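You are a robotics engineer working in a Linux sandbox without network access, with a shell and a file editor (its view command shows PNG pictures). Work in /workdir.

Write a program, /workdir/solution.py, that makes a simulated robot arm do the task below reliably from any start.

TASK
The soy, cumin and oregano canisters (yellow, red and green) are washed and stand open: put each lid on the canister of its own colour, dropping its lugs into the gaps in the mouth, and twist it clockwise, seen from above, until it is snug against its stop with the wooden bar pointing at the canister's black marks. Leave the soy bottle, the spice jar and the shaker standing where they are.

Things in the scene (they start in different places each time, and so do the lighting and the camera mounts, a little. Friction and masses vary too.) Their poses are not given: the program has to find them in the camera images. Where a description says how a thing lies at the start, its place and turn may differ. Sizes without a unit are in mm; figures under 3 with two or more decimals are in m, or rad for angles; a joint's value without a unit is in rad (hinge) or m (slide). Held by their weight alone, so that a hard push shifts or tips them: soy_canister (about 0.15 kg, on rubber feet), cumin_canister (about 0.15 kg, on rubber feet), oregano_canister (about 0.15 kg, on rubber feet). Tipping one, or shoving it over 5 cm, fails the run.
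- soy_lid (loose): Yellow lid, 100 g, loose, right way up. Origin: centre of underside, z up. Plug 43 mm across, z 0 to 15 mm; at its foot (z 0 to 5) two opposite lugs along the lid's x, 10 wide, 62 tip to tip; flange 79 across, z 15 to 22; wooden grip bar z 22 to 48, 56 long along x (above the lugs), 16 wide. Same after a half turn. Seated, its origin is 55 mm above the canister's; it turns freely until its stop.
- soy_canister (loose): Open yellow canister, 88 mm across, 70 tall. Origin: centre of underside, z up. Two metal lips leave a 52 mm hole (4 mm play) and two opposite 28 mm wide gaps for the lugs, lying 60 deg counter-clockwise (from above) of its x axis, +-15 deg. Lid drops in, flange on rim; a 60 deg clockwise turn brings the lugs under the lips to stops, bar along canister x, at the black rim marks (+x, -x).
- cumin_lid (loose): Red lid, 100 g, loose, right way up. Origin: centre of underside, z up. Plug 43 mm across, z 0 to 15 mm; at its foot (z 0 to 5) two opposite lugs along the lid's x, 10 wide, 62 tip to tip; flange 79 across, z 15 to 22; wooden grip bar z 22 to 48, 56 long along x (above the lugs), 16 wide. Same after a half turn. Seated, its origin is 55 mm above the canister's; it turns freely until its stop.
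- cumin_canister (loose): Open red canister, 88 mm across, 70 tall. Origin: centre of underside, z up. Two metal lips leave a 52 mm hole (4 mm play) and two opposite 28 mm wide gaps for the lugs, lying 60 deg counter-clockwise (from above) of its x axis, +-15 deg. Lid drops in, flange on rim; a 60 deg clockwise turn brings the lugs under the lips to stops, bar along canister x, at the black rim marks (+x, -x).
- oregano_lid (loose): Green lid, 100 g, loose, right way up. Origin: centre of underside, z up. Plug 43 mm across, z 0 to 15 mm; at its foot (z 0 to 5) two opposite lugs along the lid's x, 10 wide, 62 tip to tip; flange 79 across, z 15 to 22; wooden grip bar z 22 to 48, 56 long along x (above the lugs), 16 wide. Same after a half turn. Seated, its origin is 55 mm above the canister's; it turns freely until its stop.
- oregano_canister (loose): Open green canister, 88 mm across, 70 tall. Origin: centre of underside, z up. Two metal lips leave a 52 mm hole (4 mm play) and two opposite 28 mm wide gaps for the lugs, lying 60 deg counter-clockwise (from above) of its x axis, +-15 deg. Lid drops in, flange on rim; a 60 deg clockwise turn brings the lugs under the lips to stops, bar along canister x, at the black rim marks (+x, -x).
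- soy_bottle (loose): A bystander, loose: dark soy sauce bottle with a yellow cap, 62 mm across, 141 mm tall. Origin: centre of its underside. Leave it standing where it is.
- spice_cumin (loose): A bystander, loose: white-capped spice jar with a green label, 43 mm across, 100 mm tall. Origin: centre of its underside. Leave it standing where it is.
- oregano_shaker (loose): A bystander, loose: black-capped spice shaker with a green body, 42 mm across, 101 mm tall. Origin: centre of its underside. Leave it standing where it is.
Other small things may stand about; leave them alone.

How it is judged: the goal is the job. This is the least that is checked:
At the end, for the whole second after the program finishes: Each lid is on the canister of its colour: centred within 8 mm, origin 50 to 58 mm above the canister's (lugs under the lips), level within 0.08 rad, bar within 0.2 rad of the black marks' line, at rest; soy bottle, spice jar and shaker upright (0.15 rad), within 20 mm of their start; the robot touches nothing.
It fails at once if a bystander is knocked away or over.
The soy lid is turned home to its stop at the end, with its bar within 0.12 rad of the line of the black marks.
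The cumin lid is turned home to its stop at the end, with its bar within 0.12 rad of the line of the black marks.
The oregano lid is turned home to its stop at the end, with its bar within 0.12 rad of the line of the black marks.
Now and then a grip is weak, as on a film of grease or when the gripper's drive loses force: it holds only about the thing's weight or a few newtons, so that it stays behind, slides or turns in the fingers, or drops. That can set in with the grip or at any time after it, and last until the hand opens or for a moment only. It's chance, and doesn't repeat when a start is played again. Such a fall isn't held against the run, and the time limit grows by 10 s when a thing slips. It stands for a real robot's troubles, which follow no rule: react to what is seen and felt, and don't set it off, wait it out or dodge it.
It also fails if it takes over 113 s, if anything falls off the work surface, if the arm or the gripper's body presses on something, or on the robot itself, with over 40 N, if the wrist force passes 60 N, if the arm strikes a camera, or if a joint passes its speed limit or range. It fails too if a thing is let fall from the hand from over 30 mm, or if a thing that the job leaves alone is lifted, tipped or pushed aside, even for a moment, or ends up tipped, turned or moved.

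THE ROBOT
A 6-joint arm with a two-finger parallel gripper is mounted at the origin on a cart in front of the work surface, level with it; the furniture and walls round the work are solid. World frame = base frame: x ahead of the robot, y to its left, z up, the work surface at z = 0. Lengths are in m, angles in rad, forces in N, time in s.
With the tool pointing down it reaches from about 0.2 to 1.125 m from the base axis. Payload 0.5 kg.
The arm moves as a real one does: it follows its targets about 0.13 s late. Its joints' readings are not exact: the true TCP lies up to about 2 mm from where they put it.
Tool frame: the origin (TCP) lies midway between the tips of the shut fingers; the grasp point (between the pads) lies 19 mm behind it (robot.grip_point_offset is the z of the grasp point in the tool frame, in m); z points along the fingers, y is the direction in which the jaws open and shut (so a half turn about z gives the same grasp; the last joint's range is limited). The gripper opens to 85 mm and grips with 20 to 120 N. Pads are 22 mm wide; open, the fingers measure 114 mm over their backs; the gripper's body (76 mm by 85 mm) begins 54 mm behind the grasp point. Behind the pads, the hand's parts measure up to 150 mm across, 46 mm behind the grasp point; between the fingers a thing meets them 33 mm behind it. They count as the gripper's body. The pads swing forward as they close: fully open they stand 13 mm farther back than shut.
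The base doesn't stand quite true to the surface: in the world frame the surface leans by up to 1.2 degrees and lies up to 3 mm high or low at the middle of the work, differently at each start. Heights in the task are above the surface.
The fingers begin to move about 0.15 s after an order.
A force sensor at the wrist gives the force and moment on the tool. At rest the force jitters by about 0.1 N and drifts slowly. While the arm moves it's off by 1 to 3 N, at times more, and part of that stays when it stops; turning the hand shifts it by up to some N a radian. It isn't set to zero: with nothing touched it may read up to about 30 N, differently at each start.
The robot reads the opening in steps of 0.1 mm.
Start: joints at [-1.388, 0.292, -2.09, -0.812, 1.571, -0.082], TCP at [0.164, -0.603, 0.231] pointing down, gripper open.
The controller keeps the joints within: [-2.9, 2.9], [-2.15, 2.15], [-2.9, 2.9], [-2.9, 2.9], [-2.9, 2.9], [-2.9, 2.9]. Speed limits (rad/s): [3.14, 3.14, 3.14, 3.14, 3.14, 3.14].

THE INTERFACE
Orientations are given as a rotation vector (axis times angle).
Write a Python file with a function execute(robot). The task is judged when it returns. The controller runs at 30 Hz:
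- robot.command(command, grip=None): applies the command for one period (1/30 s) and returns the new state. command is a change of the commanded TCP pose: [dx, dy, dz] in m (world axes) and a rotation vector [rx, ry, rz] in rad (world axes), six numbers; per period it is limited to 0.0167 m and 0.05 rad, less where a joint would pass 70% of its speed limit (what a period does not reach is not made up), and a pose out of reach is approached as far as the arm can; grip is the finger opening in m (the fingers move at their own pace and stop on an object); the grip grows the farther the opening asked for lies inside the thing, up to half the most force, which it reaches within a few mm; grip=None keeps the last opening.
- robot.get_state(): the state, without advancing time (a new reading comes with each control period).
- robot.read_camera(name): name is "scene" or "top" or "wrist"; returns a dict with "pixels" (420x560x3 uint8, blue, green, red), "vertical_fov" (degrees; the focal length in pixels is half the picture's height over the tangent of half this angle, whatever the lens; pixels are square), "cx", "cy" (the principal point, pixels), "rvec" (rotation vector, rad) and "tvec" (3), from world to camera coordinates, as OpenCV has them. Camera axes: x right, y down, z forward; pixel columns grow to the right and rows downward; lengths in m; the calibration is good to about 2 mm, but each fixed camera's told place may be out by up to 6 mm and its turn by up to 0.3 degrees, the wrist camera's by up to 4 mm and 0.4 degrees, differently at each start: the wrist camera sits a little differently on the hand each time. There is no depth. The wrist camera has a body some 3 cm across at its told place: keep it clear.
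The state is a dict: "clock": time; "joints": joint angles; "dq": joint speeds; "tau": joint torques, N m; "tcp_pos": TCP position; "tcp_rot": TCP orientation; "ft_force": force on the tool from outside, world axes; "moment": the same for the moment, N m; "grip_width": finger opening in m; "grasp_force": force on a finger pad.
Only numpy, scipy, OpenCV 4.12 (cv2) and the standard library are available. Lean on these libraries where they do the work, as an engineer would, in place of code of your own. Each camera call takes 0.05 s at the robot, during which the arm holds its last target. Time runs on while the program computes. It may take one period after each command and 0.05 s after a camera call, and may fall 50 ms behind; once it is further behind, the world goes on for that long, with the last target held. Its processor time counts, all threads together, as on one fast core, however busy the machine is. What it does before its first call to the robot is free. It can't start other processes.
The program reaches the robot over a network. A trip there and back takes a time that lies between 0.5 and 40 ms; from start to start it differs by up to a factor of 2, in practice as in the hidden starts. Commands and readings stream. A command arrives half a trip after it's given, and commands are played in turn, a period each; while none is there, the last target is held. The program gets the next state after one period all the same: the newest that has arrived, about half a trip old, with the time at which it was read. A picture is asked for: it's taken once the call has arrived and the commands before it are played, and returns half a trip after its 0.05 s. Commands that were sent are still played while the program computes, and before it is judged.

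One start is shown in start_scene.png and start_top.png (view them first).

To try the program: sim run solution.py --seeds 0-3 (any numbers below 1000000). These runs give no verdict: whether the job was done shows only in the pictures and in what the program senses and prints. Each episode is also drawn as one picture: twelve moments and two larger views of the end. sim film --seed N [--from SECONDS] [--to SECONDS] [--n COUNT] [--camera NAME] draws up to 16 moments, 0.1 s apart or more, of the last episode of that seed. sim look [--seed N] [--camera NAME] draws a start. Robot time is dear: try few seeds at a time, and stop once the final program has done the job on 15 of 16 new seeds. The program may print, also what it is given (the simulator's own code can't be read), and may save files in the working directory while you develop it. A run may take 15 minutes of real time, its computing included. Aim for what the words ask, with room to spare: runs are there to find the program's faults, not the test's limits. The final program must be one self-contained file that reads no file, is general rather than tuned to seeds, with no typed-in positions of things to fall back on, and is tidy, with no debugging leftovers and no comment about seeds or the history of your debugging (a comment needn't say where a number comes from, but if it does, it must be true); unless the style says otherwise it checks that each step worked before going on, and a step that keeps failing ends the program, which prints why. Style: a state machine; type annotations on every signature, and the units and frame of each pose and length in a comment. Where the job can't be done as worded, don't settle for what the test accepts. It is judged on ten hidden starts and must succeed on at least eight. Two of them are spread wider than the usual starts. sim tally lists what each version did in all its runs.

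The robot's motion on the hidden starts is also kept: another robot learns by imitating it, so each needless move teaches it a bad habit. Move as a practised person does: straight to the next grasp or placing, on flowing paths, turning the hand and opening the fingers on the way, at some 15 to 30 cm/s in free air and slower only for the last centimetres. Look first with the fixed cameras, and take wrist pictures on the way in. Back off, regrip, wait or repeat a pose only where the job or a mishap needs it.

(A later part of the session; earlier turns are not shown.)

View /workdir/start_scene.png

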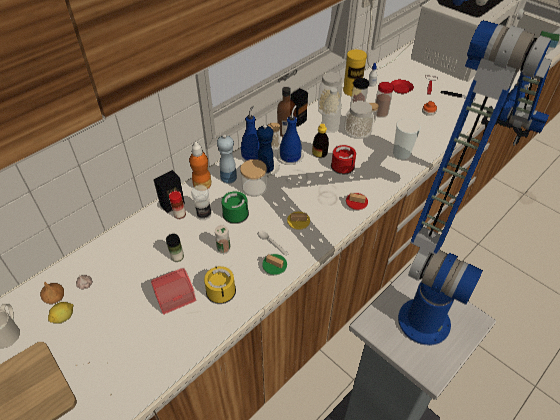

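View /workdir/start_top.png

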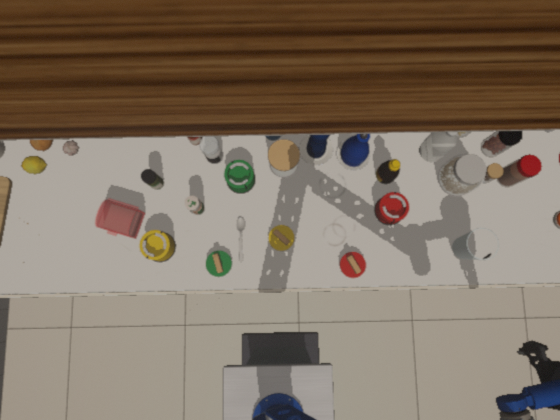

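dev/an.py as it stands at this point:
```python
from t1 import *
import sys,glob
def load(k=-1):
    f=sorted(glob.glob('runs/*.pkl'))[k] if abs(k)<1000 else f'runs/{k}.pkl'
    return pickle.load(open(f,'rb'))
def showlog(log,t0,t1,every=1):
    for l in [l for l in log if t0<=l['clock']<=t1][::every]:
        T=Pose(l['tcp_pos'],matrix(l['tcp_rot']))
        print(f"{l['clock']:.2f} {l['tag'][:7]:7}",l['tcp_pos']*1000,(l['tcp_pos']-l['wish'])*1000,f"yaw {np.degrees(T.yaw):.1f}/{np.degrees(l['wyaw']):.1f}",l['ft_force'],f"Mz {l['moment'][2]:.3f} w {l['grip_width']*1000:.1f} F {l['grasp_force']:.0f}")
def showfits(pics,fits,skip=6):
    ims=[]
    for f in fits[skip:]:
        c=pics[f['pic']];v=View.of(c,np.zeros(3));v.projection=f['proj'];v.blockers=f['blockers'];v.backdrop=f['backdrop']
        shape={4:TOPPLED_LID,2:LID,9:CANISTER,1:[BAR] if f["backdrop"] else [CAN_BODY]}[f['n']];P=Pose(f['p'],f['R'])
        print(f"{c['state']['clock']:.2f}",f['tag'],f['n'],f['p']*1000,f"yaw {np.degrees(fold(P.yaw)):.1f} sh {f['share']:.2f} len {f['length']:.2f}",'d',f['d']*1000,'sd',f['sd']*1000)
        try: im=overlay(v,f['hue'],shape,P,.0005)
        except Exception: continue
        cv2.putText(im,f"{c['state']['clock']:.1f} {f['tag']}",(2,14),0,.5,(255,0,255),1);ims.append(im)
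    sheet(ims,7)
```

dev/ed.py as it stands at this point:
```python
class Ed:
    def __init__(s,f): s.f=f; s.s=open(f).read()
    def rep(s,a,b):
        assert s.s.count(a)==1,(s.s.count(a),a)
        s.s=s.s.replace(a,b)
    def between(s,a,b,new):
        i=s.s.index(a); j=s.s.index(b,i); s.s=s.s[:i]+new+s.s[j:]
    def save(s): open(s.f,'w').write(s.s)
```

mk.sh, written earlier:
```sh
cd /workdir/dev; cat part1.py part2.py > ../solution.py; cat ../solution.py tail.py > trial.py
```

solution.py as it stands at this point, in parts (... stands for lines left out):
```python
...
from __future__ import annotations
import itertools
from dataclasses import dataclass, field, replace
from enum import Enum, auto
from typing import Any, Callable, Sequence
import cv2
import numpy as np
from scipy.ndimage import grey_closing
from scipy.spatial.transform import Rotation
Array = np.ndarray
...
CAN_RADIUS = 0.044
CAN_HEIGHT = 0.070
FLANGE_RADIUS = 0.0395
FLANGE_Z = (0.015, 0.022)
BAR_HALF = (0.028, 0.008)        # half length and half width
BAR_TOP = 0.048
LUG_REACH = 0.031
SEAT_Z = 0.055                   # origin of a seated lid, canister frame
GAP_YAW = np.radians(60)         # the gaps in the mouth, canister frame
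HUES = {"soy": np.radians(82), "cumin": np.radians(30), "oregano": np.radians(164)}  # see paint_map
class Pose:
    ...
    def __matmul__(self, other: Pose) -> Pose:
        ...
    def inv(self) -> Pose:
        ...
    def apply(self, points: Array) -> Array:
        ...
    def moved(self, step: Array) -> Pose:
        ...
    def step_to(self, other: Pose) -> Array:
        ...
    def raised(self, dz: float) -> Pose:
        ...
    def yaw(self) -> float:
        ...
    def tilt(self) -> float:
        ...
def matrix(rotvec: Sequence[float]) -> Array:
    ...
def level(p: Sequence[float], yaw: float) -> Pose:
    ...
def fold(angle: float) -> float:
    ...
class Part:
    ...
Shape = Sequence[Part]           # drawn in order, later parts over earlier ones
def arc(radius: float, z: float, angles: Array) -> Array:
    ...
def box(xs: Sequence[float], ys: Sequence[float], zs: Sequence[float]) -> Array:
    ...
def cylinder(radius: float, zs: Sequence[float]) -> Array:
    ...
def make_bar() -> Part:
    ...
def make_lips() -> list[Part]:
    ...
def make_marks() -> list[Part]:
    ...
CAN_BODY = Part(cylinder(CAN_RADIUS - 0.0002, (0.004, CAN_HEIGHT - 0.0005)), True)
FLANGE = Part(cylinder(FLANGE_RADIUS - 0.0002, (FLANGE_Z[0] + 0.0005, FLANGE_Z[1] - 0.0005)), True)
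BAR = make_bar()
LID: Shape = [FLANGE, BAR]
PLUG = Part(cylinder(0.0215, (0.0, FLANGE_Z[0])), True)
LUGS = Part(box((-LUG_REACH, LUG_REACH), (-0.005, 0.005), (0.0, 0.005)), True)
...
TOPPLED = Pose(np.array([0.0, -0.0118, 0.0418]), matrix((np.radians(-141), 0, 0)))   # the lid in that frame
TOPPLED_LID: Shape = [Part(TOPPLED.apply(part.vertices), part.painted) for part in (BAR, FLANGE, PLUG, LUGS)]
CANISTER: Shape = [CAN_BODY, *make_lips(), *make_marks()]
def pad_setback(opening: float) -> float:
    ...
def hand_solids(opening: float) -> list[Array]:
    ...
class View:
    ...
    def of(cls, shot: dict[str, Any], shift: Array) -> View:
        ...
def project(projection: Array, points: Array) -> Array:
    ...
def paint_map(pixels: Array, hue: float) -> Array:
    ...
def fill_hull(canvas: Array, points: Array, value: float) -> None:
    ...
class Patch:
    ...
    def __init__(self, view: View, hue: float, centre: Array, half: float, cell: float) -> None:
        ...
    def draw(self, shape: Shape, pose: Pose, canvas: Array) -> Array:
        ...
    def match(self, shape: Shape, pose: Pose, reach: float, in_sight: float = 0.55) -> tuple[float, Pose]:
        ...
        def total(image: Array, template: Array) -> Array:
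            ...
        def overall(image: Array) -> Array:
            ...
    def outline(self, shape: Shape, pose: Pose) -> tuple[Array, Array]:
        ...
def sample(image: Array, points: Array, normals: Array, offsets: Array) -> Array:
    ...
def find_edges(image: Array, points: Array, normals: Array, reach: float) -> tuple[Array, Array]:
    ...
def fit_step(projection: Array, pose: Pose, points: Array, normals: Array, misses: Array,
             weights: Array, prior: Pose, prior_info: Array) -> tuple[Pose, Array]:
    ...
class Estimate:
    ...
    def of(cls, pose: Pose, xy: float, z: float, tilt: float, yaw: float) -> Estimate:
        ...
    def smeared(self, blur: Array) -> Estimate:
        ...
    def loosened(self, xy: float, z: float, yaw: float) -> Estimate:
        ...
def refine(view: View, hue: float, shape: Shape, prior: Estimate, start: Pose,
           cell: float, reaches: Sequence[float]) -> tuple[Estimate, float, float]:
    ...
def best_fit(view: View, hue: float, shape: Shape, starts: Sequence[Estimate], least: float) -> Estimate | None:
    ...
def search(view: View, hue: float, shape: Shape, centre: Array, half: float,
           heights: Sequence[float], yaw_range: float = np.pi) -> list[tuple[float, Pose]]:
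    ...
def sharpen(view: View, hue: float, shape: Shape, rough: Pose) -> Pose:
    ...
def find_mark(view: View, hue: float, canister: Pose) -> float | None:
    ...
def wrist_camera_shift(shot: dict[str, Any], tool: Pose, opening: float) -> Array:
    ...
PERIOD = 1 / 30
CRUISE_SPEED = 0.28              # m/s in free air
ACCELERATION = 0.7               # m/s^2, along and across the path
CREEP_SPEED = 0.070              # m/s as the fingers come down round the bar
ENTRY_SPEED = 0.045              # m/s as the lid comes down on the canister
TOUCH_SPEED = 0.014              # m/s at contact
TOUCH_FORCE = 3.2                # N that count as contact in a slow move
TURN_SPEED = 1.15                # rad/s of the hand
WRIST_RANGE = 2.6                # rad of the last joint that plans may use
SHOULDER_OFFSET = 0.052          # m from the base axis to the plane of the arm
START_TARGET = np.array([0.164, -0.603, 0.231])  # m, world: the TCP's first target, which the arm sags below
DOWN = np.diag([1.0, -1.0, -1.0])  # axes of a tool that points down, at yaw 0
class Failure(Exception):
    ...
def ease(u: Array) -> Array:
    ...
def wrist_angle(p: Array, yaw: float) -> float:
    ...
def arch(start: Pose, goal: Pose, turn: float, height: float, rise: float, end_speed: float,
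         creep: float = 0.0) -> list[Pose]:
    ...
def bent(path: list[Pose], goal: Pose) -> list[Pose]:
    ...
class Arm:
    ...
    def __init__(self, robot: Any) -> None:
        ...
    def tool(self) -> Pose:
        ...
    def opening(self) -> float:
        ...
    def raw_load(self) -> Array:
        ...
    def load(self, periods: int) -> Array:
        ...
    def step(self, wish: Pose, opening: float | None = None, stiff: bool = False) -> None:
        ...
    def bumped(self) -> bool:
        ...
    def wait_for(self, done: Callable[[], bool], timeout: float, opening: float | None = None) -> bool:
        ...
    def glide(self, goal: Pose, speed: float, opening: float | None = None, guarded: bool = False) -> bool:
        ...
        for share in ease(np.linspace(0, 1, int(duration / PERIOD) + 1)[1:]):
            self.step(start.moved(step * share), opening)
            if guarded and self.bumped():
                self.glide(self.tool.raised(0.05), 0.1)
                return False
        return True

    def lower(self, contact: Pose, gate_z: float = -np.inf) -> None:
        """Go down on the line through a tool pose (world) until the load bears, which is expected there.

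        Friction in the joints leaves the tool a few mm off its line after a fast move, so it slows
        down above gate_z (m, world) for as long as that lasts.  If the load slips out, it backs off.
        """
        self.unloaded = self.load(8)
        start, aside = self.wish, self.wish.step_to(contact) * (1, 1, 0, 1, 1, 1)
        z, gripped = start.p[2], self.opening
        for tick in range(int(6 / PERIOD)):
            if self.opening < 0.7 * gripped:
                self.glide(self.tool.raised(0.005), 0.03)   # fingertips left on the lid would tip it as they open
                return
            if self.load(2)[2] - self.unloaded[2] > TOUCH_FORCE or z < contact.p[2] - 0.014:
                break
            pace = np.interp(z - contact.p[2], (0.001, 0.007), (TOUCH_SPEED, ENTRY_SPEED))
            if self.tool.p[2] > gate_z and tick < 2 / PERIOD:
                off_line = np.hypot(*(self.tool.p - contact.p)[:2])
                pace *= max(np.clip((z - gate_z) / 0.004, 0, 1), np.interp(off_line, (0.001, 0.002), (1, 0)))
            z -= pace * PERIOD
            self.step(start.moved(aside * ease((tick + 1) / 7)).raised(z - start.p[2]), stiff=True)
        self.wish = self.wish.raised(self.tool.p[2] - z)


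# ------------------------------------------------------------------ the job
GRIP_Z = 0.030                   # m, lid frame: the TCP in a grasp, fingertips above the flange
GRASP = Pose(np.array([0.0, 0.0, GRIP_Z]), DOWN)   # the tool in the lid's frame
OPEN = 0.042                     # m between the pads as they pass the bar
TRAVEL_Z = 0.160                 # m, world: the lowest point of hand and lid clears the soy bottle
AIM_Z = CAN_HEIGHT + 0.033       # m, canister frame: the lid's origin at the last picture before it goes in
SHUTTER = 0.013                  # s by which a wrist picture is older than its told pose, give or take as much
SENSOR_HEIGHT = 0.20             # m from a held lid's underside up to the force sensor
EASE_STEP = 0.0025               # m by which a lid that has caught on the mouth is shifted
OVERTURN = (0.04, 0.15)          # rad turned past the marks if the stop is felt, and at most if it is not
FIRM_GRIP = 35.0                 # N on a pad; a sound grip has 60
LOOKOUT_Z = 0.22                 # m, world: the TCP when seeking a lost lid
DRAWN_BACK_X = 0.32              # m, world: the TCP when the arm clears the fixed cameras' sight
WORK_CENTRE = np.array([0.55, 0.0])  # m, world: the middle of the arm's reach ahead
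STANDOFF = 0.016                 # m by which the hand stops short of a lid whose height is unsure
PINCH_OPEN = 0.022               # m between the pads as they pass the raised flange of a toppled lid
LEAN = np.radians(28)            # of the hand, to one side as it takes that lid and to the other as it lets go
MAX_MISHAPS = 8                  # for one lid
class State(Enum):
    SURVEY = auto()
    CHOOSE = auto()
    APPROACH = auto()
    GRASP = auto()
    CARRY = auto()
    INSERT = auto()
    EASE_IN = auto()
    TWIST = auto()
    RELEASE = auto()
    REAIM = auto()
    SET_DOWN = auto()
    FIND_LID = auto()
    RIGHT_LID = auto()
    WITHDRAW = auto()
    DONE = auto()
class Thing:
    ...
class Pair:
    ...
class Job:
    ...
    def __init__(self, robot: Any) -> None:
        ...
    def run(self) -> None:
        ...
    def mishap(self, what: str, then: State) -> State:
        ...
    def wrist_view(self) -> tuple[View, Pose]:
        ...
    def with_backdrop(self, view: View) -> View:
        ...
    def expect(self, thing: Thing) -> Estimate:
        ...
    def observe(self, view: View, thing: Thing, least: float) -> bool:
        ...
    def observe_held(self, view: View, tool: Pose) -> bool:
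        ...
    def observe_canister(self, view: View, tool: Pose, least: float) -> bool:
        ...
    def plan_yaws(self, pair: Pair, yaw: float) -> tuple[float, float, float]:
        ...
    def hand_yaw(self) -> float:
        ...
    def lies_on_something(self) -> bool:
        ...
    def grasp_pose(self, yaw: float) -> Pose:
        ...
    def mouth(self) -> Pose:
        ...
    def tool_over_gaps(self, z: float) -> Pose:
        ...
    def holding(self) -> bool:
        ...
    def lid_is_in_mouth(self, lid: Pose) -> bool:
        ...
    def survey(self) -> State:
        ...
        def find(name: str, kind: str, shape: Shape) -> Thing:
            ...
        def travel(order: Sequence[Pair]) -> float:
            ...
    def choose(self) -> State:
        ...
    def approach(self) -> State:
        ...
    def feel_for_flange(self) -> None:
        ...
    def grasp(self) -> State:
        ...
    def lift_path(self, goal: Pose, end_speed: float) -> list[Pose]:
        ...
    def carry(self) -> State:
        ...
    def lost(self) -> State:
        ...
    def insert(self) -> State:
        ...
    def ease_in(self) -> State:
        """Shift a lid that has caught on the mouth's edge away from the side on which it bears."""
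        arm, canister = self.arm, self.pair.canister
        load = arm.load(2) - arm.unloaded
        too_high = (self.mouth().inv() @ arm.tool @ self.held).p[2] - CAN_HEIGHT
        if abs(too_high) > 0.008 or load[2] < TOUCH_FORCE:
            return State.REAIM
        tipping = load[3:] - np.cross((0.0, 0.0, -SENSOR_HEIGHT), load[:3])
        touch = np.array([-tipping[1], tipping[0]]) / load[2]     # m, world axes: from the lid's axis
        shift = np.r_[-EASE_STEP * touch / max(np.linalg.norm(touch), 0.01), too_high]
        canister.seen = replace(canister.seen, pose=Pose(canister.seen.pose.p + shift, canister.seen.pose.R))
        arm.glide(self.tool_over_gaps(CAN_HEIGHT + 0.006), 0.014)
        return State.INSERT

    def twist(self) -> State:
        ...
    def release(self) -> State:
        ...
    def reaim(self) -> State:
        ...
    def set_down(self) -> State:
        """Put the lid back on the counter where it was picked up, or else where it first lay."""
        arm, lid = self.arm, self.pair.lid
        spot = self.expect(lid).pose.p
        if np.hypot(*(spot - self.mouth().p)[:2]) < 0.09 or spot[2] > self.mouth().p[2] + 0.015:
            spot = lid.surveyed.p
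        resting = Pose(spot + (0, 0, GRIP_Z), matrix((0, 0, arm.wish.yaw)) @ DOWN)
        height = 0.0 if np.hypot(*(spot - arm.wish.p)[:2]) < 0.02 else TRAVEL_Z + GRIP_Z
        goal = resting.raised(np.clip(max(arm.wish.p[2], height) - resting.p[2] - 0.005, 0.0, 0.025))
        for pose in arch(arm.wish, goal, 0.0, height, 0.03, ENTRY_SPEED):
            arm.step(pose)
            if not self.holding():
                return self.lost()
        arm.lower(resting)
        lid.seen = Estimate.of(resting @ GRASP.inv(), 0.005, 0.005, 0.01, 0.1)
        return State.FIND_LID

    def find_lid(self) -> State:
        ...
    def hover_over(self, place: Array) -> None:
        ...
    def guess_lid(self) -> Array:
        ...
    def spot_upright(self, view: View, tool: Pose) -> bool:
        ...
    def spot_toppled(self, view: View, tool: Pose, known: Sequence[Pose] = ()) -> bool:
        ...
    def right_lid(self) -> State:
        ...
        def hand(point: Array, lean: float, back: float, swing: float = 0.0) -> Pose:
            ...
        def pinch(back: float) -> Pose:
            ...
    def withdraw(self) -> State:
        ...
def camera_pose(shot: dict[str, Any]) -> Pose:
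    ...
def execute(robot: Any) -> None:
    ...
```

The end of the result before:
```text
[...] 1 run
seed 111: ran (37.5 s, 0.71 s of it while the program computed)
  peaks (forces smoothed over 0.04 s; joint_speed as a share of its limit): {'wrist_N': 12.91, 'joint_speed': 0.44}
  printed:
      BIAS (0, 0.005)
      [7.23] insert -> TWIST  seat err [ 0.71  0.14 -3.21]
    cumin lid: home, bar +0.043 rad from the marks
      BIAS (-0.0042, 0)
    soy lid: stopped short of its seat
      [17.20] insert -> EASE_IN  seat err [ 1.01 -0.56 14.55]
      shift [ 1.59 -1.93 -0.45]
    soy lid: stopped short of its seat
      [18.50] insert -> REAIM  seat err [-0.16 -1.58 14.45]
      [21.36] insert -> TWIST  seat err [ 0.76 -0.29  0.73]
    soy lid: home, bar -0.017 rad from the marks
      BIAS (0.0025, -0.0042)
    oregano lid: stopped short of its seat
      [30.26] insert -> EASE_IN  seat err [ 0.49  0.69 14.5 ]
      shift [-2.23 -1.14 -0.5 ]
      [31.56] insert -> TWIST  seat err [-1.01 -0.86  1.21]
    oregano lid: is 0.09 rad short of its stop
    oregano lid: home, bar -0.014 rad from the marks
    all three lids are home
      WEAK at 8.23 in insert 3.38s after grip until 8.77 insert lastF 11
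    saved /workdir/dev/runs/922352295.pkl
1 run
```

```bash
cd /workdir/dev; cat > t14.py <<'EOF'
from an import *
import itertools
np.set_printoptions(precision=1,suppress=True,linewidth=200)
for k in (922322312,922343727,922352295):
    log,pics,fits=load(k)
    tags=[l['tag'] for l in log]
    W=np.array([np.r_[l['ft_force'],l['moment']] for l in log])
    for i in range(1,len(log)):
        if tags[i-1]=='insert' and tags[i] not in('insert','twist'):
            j=i-1
            while tags[j]=='insert': j-=1
            R=matrix(log[i]['tcp_rot'])@np.diag([1,-1,-1])
            for nm,b in(('start',W[j-7:j+1].mean(0)),('late',W[i-12:i-4].mean(0))):
              for a,c in ((i-2,i),(i,i+3)):
                d=W[a:c].mean(0)-b;F=R.T@d[:3];M=R.T@d[3:]*1000
                print(k,nm,a-i,'F',F,'M',M,[ (L,(np.array([-M[1]-L*F[0],M[0]-L*F[1]])/F[2]).round()) for L in(200,230,260)])
            print()
    F=np.linalg.norm(W[:,:3]-W[0,:3],axis=1);i=F.argmax();print('peak',F[i],log[i]['clock'],tags[i])
log,_,_=load(922343727);F=[np.linalg.norm(l['ft_force']-log[0]['ft_force']) for l in log];t=log[int(np.argmax(F))]['clock'];showlog(log,t-.5,t+.5,1)
EOF
python3 t14.py
```

```text
922322312 start -2 F [-0.2  2.6  8.5] M [ 569.3 -234.    66.8] [(200, array([33.,  6.])), (230, array([33., -4.])), (260, array([ 34., -13.]))]
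922322312 start 0 F [-0.1  3.5 13.1] M [ 784.  -431.1   99.7] [(200, array([34.,  6.])), (230, array([34., -2.])), (260, array([ 34., -10.]))]
922322312 late -2 F [0.4 2.4 8.9] M [ 548.6 -251.1   78.3] [(200, array([19.,  7.])), (230, array([18., -1.])), (260, array([17., -9.]))]
922322312 late 0 F [ 0.5  3.3 13.6] M [ 763.4 -448.2  111.2] [(200, array([25.,  7.])), (230, array([24.,  0.])), (260, array([23., -7.]))]

922322312 start -2 F [0.4 1.6 8.2] M [ 443.6 -187.7   71.4] [(200, array([13., 16.])), (230, array([12., 10.])), (260, array([10.,  4.]))]
922322312 start 0 F [0.1 0.4 4. ] M [248.6 -19.2  56.1] [(200, array([ 0., 41.])), (230, array([-0., 38.])), (260, array([-1., 35.]))]
922322312 late -2 F [-0.   1.7  7.7] M [ 436.2 -213.1   63.7] [(200, array([28., 12.])), (230, array([28.,  6.])), (260, array([28., -1.]))]
922322312 late 0 F [-0.3  0.5  3.5] M [241.2 -44.6  48.5] [(200, array([31., 37.])), (230, array([34., 33.])), (260, array([37., 28.]))]

peak 14.174803935221743 19.4667 twist
922343727 start -2 F [-0.1  1.4  8.2] M [ 555.9 -234.3   78.1] [(200, array([32., 34.])), (230, array([32., 29.])), (260, array([33., 24.]))]
922343727 start 0 F [ 0.2  3.  12.4] M [ 762.5 -430.9  106.1] [(200, array([32., 13.])), (230, array([32.,  6.])), (260, array([31., -1.]))]
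922343727 late -2 F [0.6 1.6 8.6] M [ 539.2 -255.7   85.3] [(200, array([16., 26.])), (230, array([14., 20.])), (260, array([12., 15.]))]
922343727 late 0 F [ 0.9  3.2 12.8] M [ 745.8 -452.3  113.3] [(200, array([22.,  8.])), (230, array([20.,  1.])), (260, array([18., -7.]))]

922343727 start -2 F [-0.3  0.8  6. ] M [ 275.3 -117.1   61.8] [(200, array([29., 20.])), (230, array([31., 16.])), (260, array([32., 12.]))]
922343727 start 0 F [-0.6 -0.7  0.3] M [-2.6 92.  15.6] [(200, array([ 81., 418.])), (230, array([135., 482.])), (260, array([190., 546.]))]
922343727 late -2 F [0.3 1.2 6.3] M [ 269.9 -140.7   61.6] [(200, array([14.,  6.])), (230, array([13.,  1.])), (260, array([12., -5.]))]
922343727 late 0 F [-0.  -0.3  0.6] M [-8.1 68.4 15.4] [(200, array([-103.,   96.])), (230, array([-102.,  112.])), (260, array([-100.,  128.]))]

peak 34.07663400322956 15.9833 find_lid
922352295 start -2 F [-1.   1.8  7.5] M [493.1 313.6 -70.1] [(200, array([-15.,  19.])), (230, array([-11.,  12.])), (260, array([-7.,  5.]))]
922352295 start 0 F [-1.9  3.1 13.5] M [779.5 591.1 -92.8] [(200, array([-16.,  12.])), (230, array([-12.,   5.])), (260, array([-8., -2.]))]
922352295 late -2 F [-0.5  2.1  7. ] M [503.6 292.5 -73. ] [(200, array([-29.,  12.])), (230, array([-27.,   3.])), (260, array([-25.,  -6.]))]
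922352295 late 0 F [-1.3  3.4 13. ] M [790.  570.  -95.7] [(200, array([-23.,   8.])), (230, array([-20.,  -0.])), (260, array([-17.,  -8.]))]

922352295 start -2 F [-1.5  5.2  3.8] M [1144.1  451.5 -174.6] [(200, array([-41.,  27.])), (230, array([-30., -14.])), (260, array([-18., -54.]))]
922352295 start 0 F [  1.2   1.  -10.2] M [ 246.3 -408.9  -46.3] [(200, array([-17.,  -4.])), (230, array([-14.,  -1.])), (260, array([-10.,   2.]))]
922352295 late -2 F [-1.7  5.2  7.4] M [1093.3  600.8 -164.1] [(200, array([-35.,   8.])), (230, array([-28., -13.])), (260, array([-21., -33.]))]
922352295 late 0 F [ 0.9  1.  -6.6] M [ 195.5 -259.6  -35.8] [(200, array([-11.,  -0.])), (230, array([-7.,  4.])), (260, array([-3.,  9.]))]

922352295 start -2 F [-0.2  0.5  5.9] M [163.9 -78.5  36.4] [(200, array([20., 11.])), (230, array([21.,  9.])), (260, array([22.,  6.]))]
922352295 start 0 F [-0.4 -0.3  0. ] M [ 34.3 195.3   9.8] [(200, array([-4684.,  3746.])), (230, array([-4187.,  4097.])), (260, array([-3689.,  4449.]))]
922352295 late -2 F [0.2 0.7 5.7] M [161.1 -98.5  29.8] [(200, array([12.,  4.])), (230, array([11.,  0.])), (260, array([10., -3.]))]
922352295 late 0 F [-0.1 -0.1 -0.2] M [ 31.5 175.2   3.2] [(200, array([1002., -290.])), (230, array([ 993., -305.])), (260, array([ 984., -320.]))]

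peak 19.583771648379315 8.7667 insert
15.48 carry   [459.3  22.3  26.9] [ -2.    0.2 -20.8] yaw 70.1/70.0 [ 4.2 -0.5 -7.1] Mz 0.167 w 15.6 F 14
15.52 set_dow [459.2  22.3  30.2] [ -2.1   0.2 -17.2] yaw 70.1/70.0 [ 4.6 -0.5 -5.4] Mz 0.173 w 15.8 F 12
15.55 set_dow [459.3  22.3  34.2] [ -2.1   0.2 -12.4] yaw 70.1/70.0 [ 4.9  0.1 -3.5] Mz 0.153 w 15.8 F 10
15.58 set_dow [459.7  22.3  38. ] [-1.7  0.2 -7.4] yaw 70.1/70.0 [ 5.7 -0.  -3.4] Mz 0.159 w 15.8 F 8
15.62 set_dow [459.9  22.3  40.7] [-1.4  0.2 -3.2] yaw 70.1/70.0 [ 4.8 -0.8 -4.8] Mz 0.158 w 13.6 F 62
15.65 set_dow [460.4  22.3  42.4] [-1.   0.1 -0.2] yaw 70.1/70.0 [ 4.8 -1.  -4.4] Mz 0.176 w 13.6 F 61
15.68 set_dow [460.6  22.3  43.1] [-0.7  0.1  2. ] yaw 70.1/70.0 [ 5.3 -0.7 -4.5] Mz 0.177 w 13.6 F 61
15.72 set_dow [460.6  22.2  43. ] [-0.8  0.1  3.4] yaw 70.1/70.0 [ 5.5 -1.1 -6. ] Mz 0.146 w 13.6 F 61
15.75 set_dow [460.6  22.3  43.1] [-0.7  0.1  4.9] yaw 70.1/70.0 [ 5.6 -0.5 -5.2] Mz 0.181 w 13.6 F 61
15.78 set_dow [460.7  22.2  43. ] [-0.7  0.1  6.3] yaw 70.1/70.0 [ 5.1 -0.5 -5.2] Mz 0.170 w 13.6 F 61
15.82 set_dow [461.2  22.2  42.6] [-0.2  0.1  7.5] yaw 70.1/70.0 [ 6.  -0.6 -5.2] Mz 0.166 w 13.6 F 61
15.85 set_dow [461.6  22.2  41.9] [0.2 0.1 8.2] yaw 70.1/70.0 [ 5.9 -0.8 -5.1] Mz 0.165 w 13.6 F 61
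15.88 set_dow [461.9  22.2  40.7] [0.5 0.1 8.6] yaw 70.1/70.0 [ 5.6 -0.7 -5.4] Mz 0.163 w 13.6 F 61
15.92 set_dow [462.   22.2  39.3] [0.6 0.  8.7] yaw 70.1/70.0 [ 5.  -0.  -5.5] Mz 0.146 w 13.6 F 61
15.95 set_dow [462.3  22.   38. ] [ 0.9 -0.1  8.8] yaw 70.1/70.0 [ 2.5 -3.1  5.6] Mz 0.184 w 13.6 F 62
15.98 find_li [463.3  22.   37.6] [ 1.9 -0.1 -0.4] yaw 70.1/70.0 [-4.7 -3.5 28.4] Mz 0.213 w 13.6 F 64
16.02 find_li [463.5  22.   37.5] [ 2.1 -0.1 -0.5] yaw 70.1/70.0 [-3.9 -2.9 25.9] Mz 0.204 w 13.6 F 64
16.05 find_li [463.2  22.   37.5] [ 1.8 -0.1 -0.5] yaw 70.1/70.0 [ 0.6 -3.1 17.5] Mz 0.188 w 13.6 F 63
16.08 find_li [462.9  22.1  37.6] [ 1.5 -0.1 -0.4] yaw 70.1/70.0 [ 6.  -2.7  6.6] Mz 0.157 w 13.6 F 62
16.12 find_li [462.5  22.2  37.6] [ 1.1  0.1 -0.4] yaw 70.1/70.0 [ 7.6 -0.7  1.2] Mz 0.116 w 14.1 F 47
16.15 find_li [461.4  22.3  37.1] [-0.   0.2 -0.9] yaw 70.1/70.0 [ 5.2 -1.1 -2.9] Mz 0.151 w 18.3 F 0
16.18 find_li [460.3  22.4  36.5] [-1.1  0.3 -1.5] yaw 70.1/70.0 [ 4.7 -0.8 -3.6] Mz 0.153 w 23.1 F 0
16.22 find_li [459.7  22.4  36.1] [-1.7  0.3 -1.9] yaw 70.1/70.0 [ 5.1 -1.1 -3.6] Mz 0.175 w 28.1 F 0
16.25 find_li [459.3  22.5  35.8] [-2.1  0.3 -2.2] yaw 70.1/70.0 [ 5.4 -1.1 -3.5] Mz 0.159 w 33.0 F 0
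16.28 find_li [458.7  22.5  35.4] [-2.7  0.4 -2.6] yaw 70.1/70.0 [ 5.6 -1.1 -3.9] Mz 0.193 w 38.1 F 0
16.32 find_li [458.2  22.5  35. ] [-3.2  0.4 -3. ] yaw 70.1/70.0 [ 5.2 -1.6 -4.1] Mz 0.183 w 41.5 F 0
16.35 find_li [458.3  22.5  35. ] [-3.1  0.4 -3. ] yaw 70.1/70.0 [ 5.5 -1.2 -4. ] Mz 0.156 w 42.0 F 0
16.38 find_li [458.9  22.5  35.2] [-2.5  0.4 -2.8] yaw 70.1/70.0 [ 5.6 -0.9 -3.9] Mz 0.176 w 42.0 F 0
16.42 find_li [459.7  22.4  35.6] [-1.7  0.3 -2.4] yaw 70.1/70.0 [ 5.9 -1.3 -4.1] Mz 0.173 w 42.0 F 0
16.45 find_li [460.4  22.4  36. ] [-1.   0.3 -2. ] yaw 70.1/70.0 [ 5.1 -1.3 -4.4] Mz 0.144 w 42.0 F 0
16.48 find_li [461.   22.3  36.4] [-0.3  0.2 -1.6] yaw 70.1/70.0 [ 5.5 -1.6 -4.1] Mz 0.154 w 42.0 F 0
```

```bash
cd /workdir/dev; cat > e14.py <<'EOF'
from ed import Ed
e=Ed('part2.py')
e.rep("SENSOR_HEIGHT = 0.20 ","SENSOR_HEIGHT = 0.23 ")
e.rep("load = arm.load(2) - arm.unloaded\n","load = arm.load(2) - np.median(arm.loads[-12:-4], axis=0)\n")
e.rep("def lower(self, contact: Pose, gate_z: float = -np.inf) -> None:","def lower(self, contact: Pose, gate_z: float = -np.inf, early: float = 0.0) -> None:")
e.rep('''        """Go down on the line through a tool pose (world) until the load bears, which is expected there.
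''','''        """Go down until the load bears, which is expected at a tool pose (world) or up to `early` (m) above it.
''')
e.rep("np.interp(z - contact.p[2], (0.001","np.interp(z - contact.p[2] - early, (0.001")
e.rep("        arm.lower(resting)\n","        arm.lower(resting, early=BAR_TOP - GRIP_Z)    # the bar may have slid down in the fingers\n")
e.save()
EOF
python3 e14.py; sh mk.sh; cd ..; awk 'length>120{print FILENAME":"FNR}' solution.py; sim run solution.py --seeds 200-205 | grep -v drawn
```

```text
seed 200: ran (30.11 s, 1.11 s of it while the program computed)
  peaks (forces smoothed over 0.04 s; joint_speed as a share of its limit): {'wrist_N': 10.77, 'joint_speed': 0.44}
  printed:
    soy lid: home, bar -0.005 rad from the marks
    cumin lid: home, bar -0.011 rad from the marks
    oregano lid: home, bar -0.013 rad from the marks
    all three lids are home
seed 201: ran (34.25 s, 1.01 s of it while the program computed)
  peaks (forces smoothed over 0.04 s; joint_speed as a share of its limit): {'wrist_N': 15.0, 'joint_speed': 0.43}
  printed:
    cumin lid: the grip has gone weak
    cumin lid: home, bar -0.012 rad from the marks
    soy lid: home, bar -0.002 rad from the marks
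    oregano lid: home, bar +0.004 rad from the marks
    all three lids are home
seed 202: ran (32.8 s, 1.08 s of it while the program computed)
  peaks (forces smoothed over 0.04 s; joint_speed as a share of its limit): {'wrist_N': 6.6, 'joint_speed': 0.41}
  printed:
    soy lid: the grip has gone weak
    soy lid: home, bar -0.013 rad from the marks
    cumin lid: home, bar +0.009 rad from the marks
    oregano lid: home, bar -0.015 rad from the marks
    all three lids are home
seed 203: ran (30.87 s, 0.58 s of it while the program computed)
  peaks (forces smoothed over 0.04 s; joint_speed as a share of its limit): {'wrist_N': 7.18, 'joint_speed': 0.44}
  printed:
    oregano lid: home, bar +0.001 rad from the marks
    soy lid: home, bar -0.014 rad from the marks
    cumin lid: the grip has gone weak
    cumin lid: home, bar -0.011 rad from the marks
    all three lids are home
seed 204: ran (27.7 s, 0.57 s of it while the program computed)
  peaks (forces smoothed over 0.04 s; joint_speed as a share of its limit): {'wrist_N': 7.28, 'joint_speed': 0.44}
  printed:
    soy lid: home, bar -0.010 rad from the marks
    oregano lid: home, bar -0.011 rad from the marks
    cumin lid: home, bar +0.013 rad from the marks
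    all three lids are home
seed 205: ran (31.74 s, 1.08 s of it while the program computed)
  peaks (forces smoothed over 0.04 s; joint_speed as a share of its limit): {'wrist_N': 8.56, 'joint_speed': 0.46}
  printed:
    soy lid: home, bar -0.019 rad from the marks
    cumin lid: home, bar -0.013 rad from the marks
    oregano lid: home, bar -0.014 rad from the marks
    all three lids are home
6 run
```

```bash
cd /workdir; sim run solution.py --seeds 206-210 | grep -v drawn
```

```text
seed 206: ran (31.33 s, 1.18 s of it while the program computed)
  peaks (forces smoothed over 0.04 s; joint_speed as a share of its limit): {'wrist_N': 8.67, 'joint_speed': 0.43}
  printed:
    oregano lid: home, bar -0.013 rad from the marks
    soy lid: the grip has gone weak
    soy lid: home, bar -0.008 rad from the marks
    cumin lid: home, bar -0.004 rad from the marks
    all three lids are home
seed 207: ran (30.36 s, 1.06 s of it while the program computed)
  peaks (forces smoothed over 0.04 s; joint_speed as a share of its limit): {'wrist_N': 10.81, 'joint_speed': 0.42}
  printed:
    soy lid: home, bar -0.008 rad from the marks
    cumin lid: home, bar -0.014 rad from the marks
    oregano lid: home, bar -0.013 rad from the marks
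    all three lids are home
seed 208: ran (32.44 s, 1.12 s of it while the program computed)
  peaks (forces smoothed over 0.04 s; joint_speed as a share of its limit): {'wrist_N': 7.81, 'joint_speed': 0.5}
  printed:
    cumin lid: home, bar +0.009 rad from the marks
    oregano lid: the grip has gone weak
    oregano lid: home, bar -0.012 rad from the marks
    soy lid: home, bar -0.002 rad from the marks
    all three lids are home
seed 209: ran (31.78 s, 0.97 s of it while the program computed)
  peaks (forces smoothed over 0.04 s; joint_speed as a share of its limit): {'wrist_N': 6.84, 'joint_speed': 0.43}
  printed:
    cumin lid: home, bar -0.012 rad from the marks
    oregano lid: home, bar -0.013 rad from the marks
    soy lid: home, bar -0.015 rad from the marks
    all three lids are home
seed 210: ran (34.16 s, 0.97 s of it while the program computed)
  peaks (forces smoothed over 0.04 s; joint_speed as a share of its limit): {'wrist_N': 10.86, 'joint_speed': 0.43}
  printed:
    soy lid: home, bar -0.014 rad from the marks
    cumin lid: the grip has gone weak
    cumin lid: home, bar -0.005 rad from the marks
    oregano lid: home, bar -0.016 rad from the marks
    all three lids are home
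5 run
```

```bash
cd /workdir; sim run solution.py --seeds 211-215 | grep -v drawn; sim tally | tail -12; python3 - <<'EOF'
import cv2,glob,numpy as np
ims=[]
for s in range(200,216):
    f=sorted(glob.glob(f'pics/film_*_{s}.png'))[-1]; im=cv2.imread(f)
    w=im[675:,:600][100:400,170:470]; t=im[675:,600:][130:340,120:600]
    t=cv2.resize(t,(686,300),interpolation=cv2.INTER_CUBIC); c=np.hstack([w,t]); cv2.putText(c,str(s),(4,24),0,.8,(255,0,255),2); ims.append(c)
for k in (0,1): cv2.imwrite(f'dev/end{k}.png',np.vstack([np.hstack(ims[8*k+i:8*k+i+2]) for i in range(0,8,2)]))
EOF
```

View /workdir/dev/end0.png

View /workdir/dev/end1.png

```text
seed 211: ran (30.27 s, 0.98 s of it while the program computed)
  peaks (forces smoothed over 0.04 s; joint_speed as a share of its limit): {'wrist_N': 16.76, 'joint_speed': 0.45}
  printed:
    oregano lid: home, bar -0.009 rad from the marks
    soy lid: home, bar +0.002 rad from the marks
    cumin lid: home, bar -0.012 rad from the marks
    all three lids are home
seed 212: ran (30.34 s, 1.52 s of it while the program computed)
  peaks (forces smoothed over 0.04 s; joint_speed as a share of its limit): {'wrist_N': 9.39, 'joint_speed': 0.42}
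  printed:
    cumin lid: home, bar +0.015 rad from the marks
    oregano lid: home, bar +0.022 rad from the marks
    soy lid: home, bar +0.010 rad from the marks
    all three lids are home
seed 213: ran (33.73 s, 1.01 s of it while the program computed)
  peaks (forces smoothed over 0.04 s; joint_speed as a share of its limit): {'wrist_N': 6.96, 'joint_speed': 0.4}
  printed:
    soy lid: the grip has gone weak
    soy lid: home, bar -0.012 rad from the marks
    cumin lid: home, bar -0.013 rad from the marks
    oregano lid: home, bar -0.014 rad from the marks
    all three lids are home
seed 214: ran (32.22 s, 1.1 s of it while the program computed)
  peaks (forces smoothed over 0.04 s; joint_speed as a share of its limit): {'wrist_N': 8.57, 'joint_speed': 0.45}
  printed:
    cumin lid: home, bar -0.008 rad from the marks
    soy lid: the grip has gone weak
    soy lid: home, bar -0.013 rad from the marks
    oregano lid: home, bar -0.008 rad from the marks
    all three lids are home
seed 215: ran (29.77 s, 0.67 s of it while the program computed)
  peaks (forces smoothed over 0.04 s; joint_speed as a share of its limit): {'wrist_N': 10.11, 'joint_speed': 0.47}
  printed:
    soy lid: home, bar -0.011 rad from the marks
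    oregano lid: home, bar +0.014 rad from the marks
    cumin lid: home, bar +0.022 rad from the marks
    all three lids are home
5 run
version 8, dev/trial.py: 12 runs, on seeds 10-21; peak wrist force 32 N, highest fall 0 mm, largest shift of a thing to be left alone 0 mm
version 9, dev/trial.py: 2 runs, on seeds 15,19; peak wrist force 22 N, highest fall 0 mm, largest shift of a thing to be left alone 0 mm
version 10, dev/drop.py: 4 runs, on seeds 6-9; peak wrist force 63 N, highest fall 870 mm, largest shift of a thing to be left alone 0 mm
version 11, dev/drop.py: 4 runs, on seeds 7,9-11; peak wrist force 17 N, highest fall 129 mm, largest shift of a thing to be left alone 2 mm
version 12, dev/drop.py: 2 runs, on seeds 7,10; peak wrist force 20 N, highest fall 66 mm, largest shift of a thing to be left alone 0 mm
version 13, dev/drop.py: 2 runs, on seeds 10,12; peak wrist force 17 N, highest fall 63 mm, largest shift of a thing to be left alone 0 mm
version 14, solution.py: 10 runs, on seeds 100-109; peak wrist force 22 N, highest fall 1 mm, largest shift of a thing to be left alone 0 mm
version 15, solution.py: 6 runs, on seeds 110-115; peak wrist force 12 N, highest fall 0 mm, largest shift of a thing to be left alone 0 mm
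version 16, dev/trial.py: 1 runs, on seeds 112; peak wrist force 12 N, highest fall 0 mm, largest shift of a thing to be left alone 0 mm
version 17, dev/trial.py: 1 runs, on seeds 112; peak wrist force 28 N, highest fall 0 mm, largest shift of a thing to be left alone 0 mm
version 18, dev/bias.py: 1 runs, on seeds 111; peak wrist force 13 N, highest fall 0 mm, largest shift of a thing to be left alone 0 mm
version 19, solution.py as it stands: 16 runs, on seeds 200-215; peak wrist force 17 N, highest fall 0 mm, largest shift of a thing to be left alone 0 mm
```

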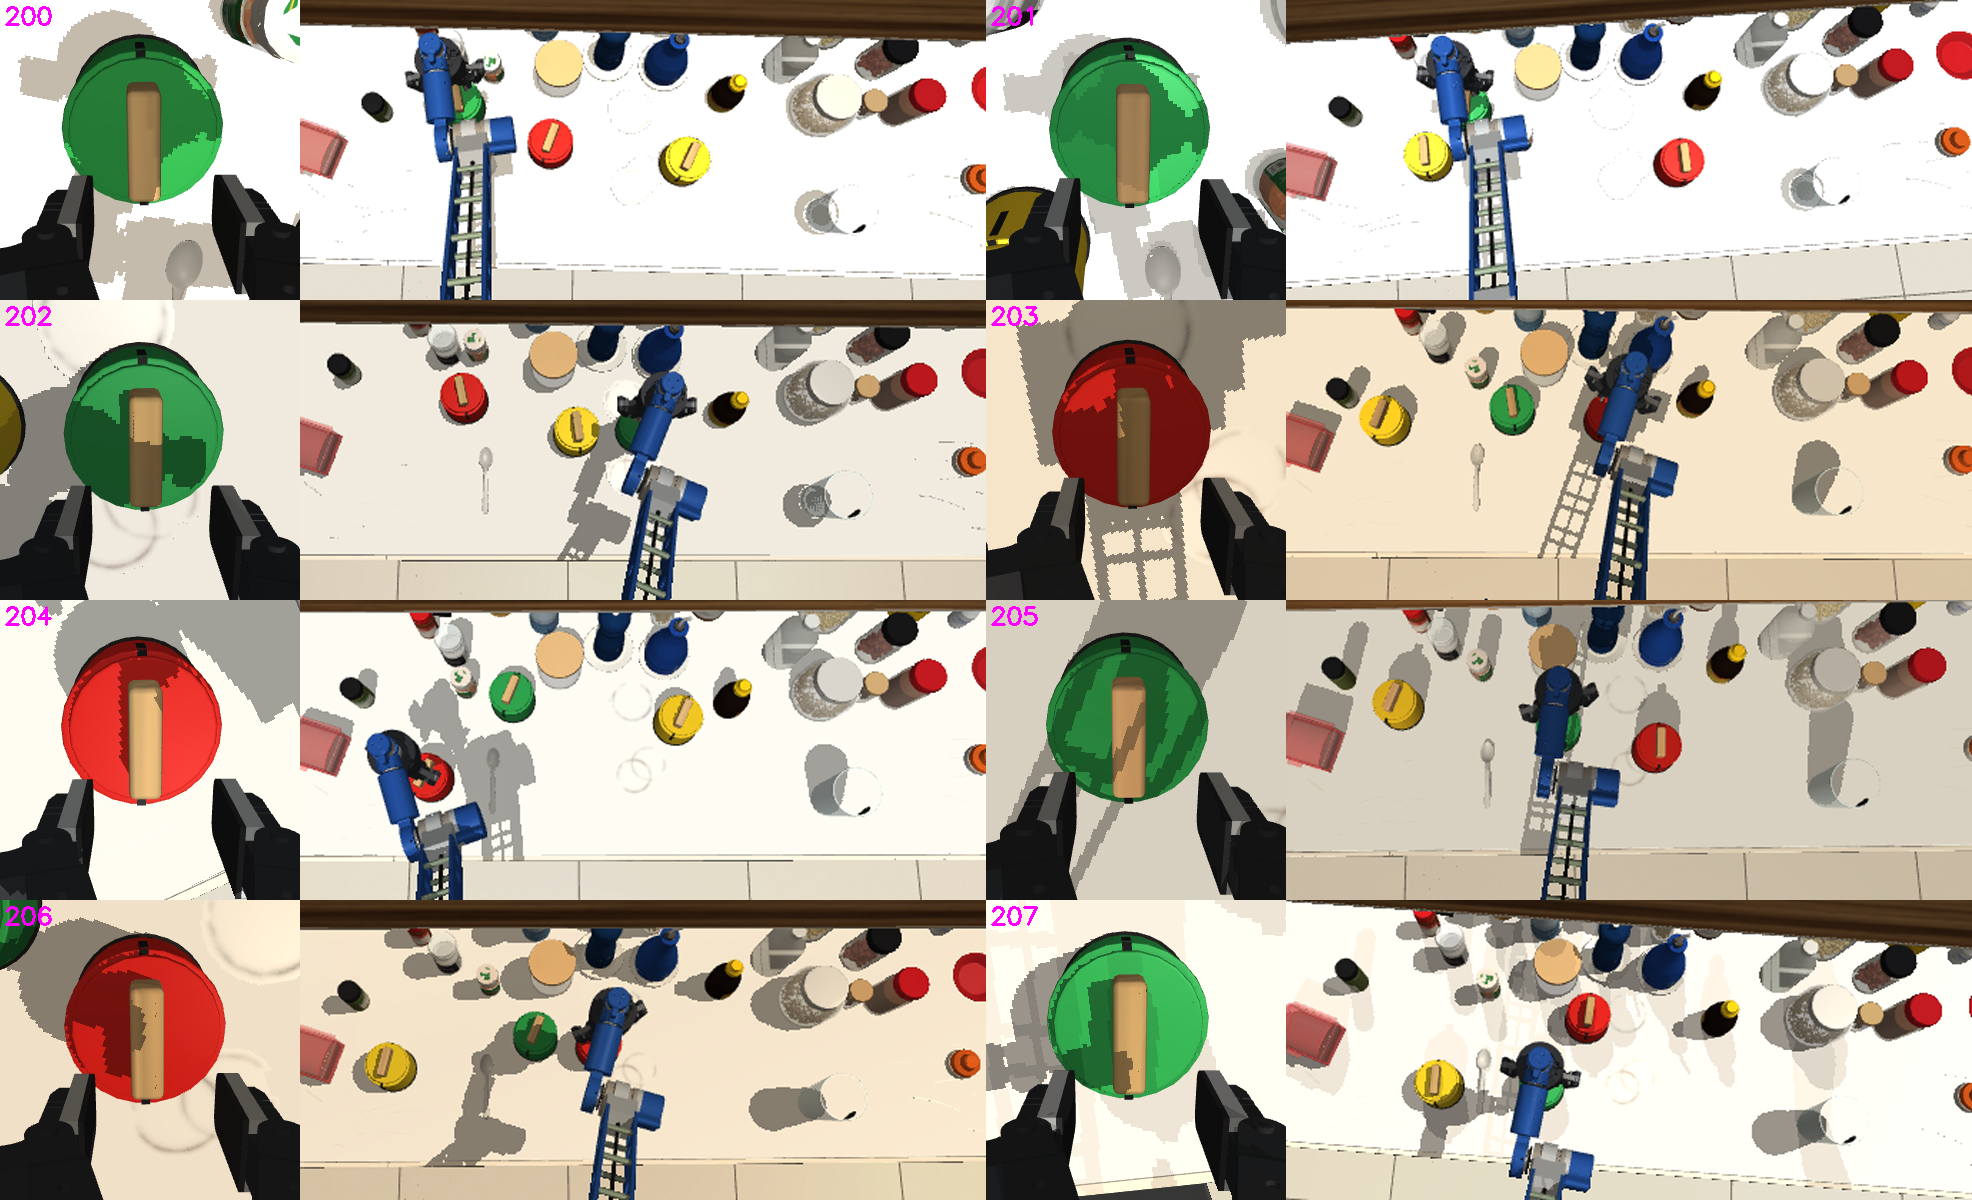

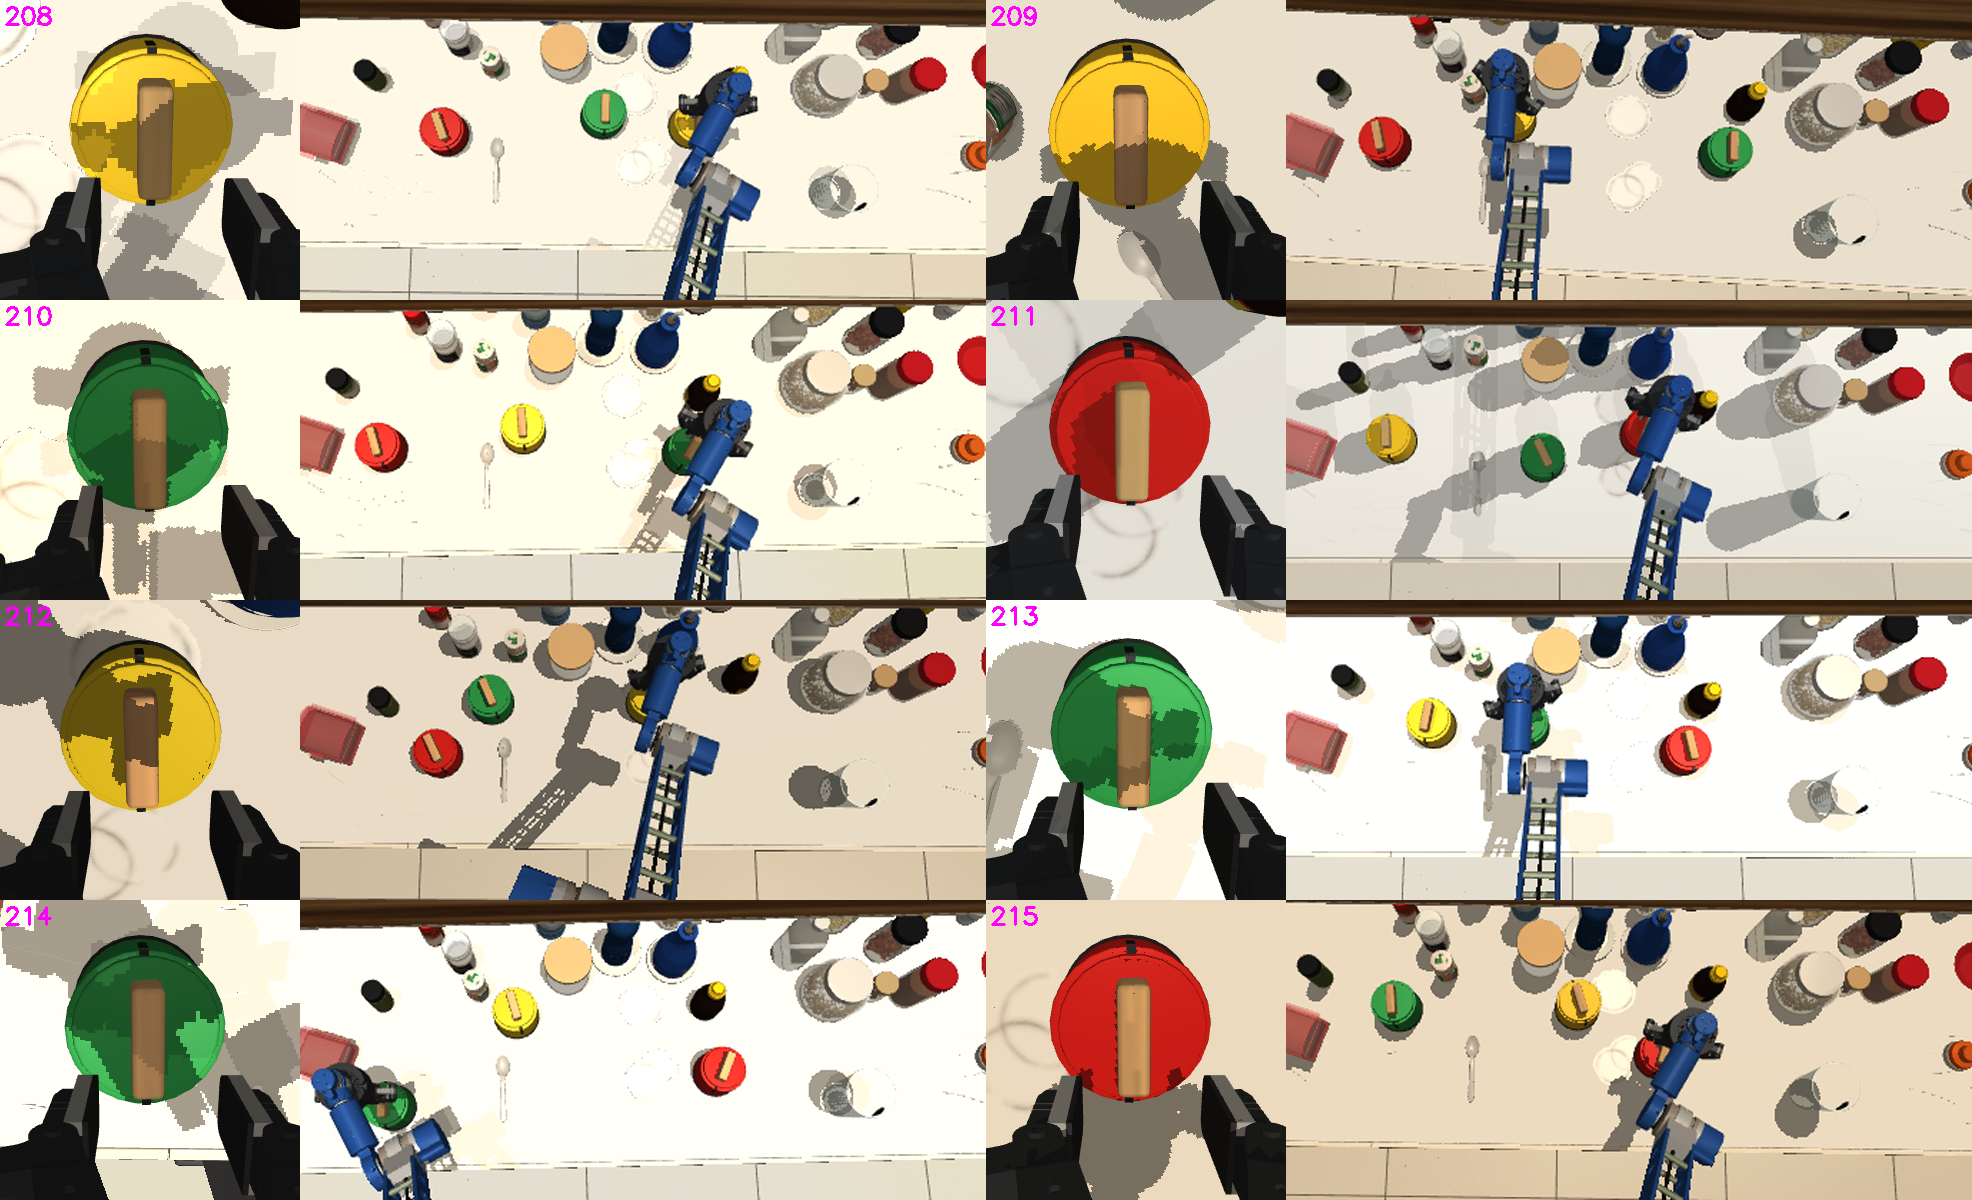

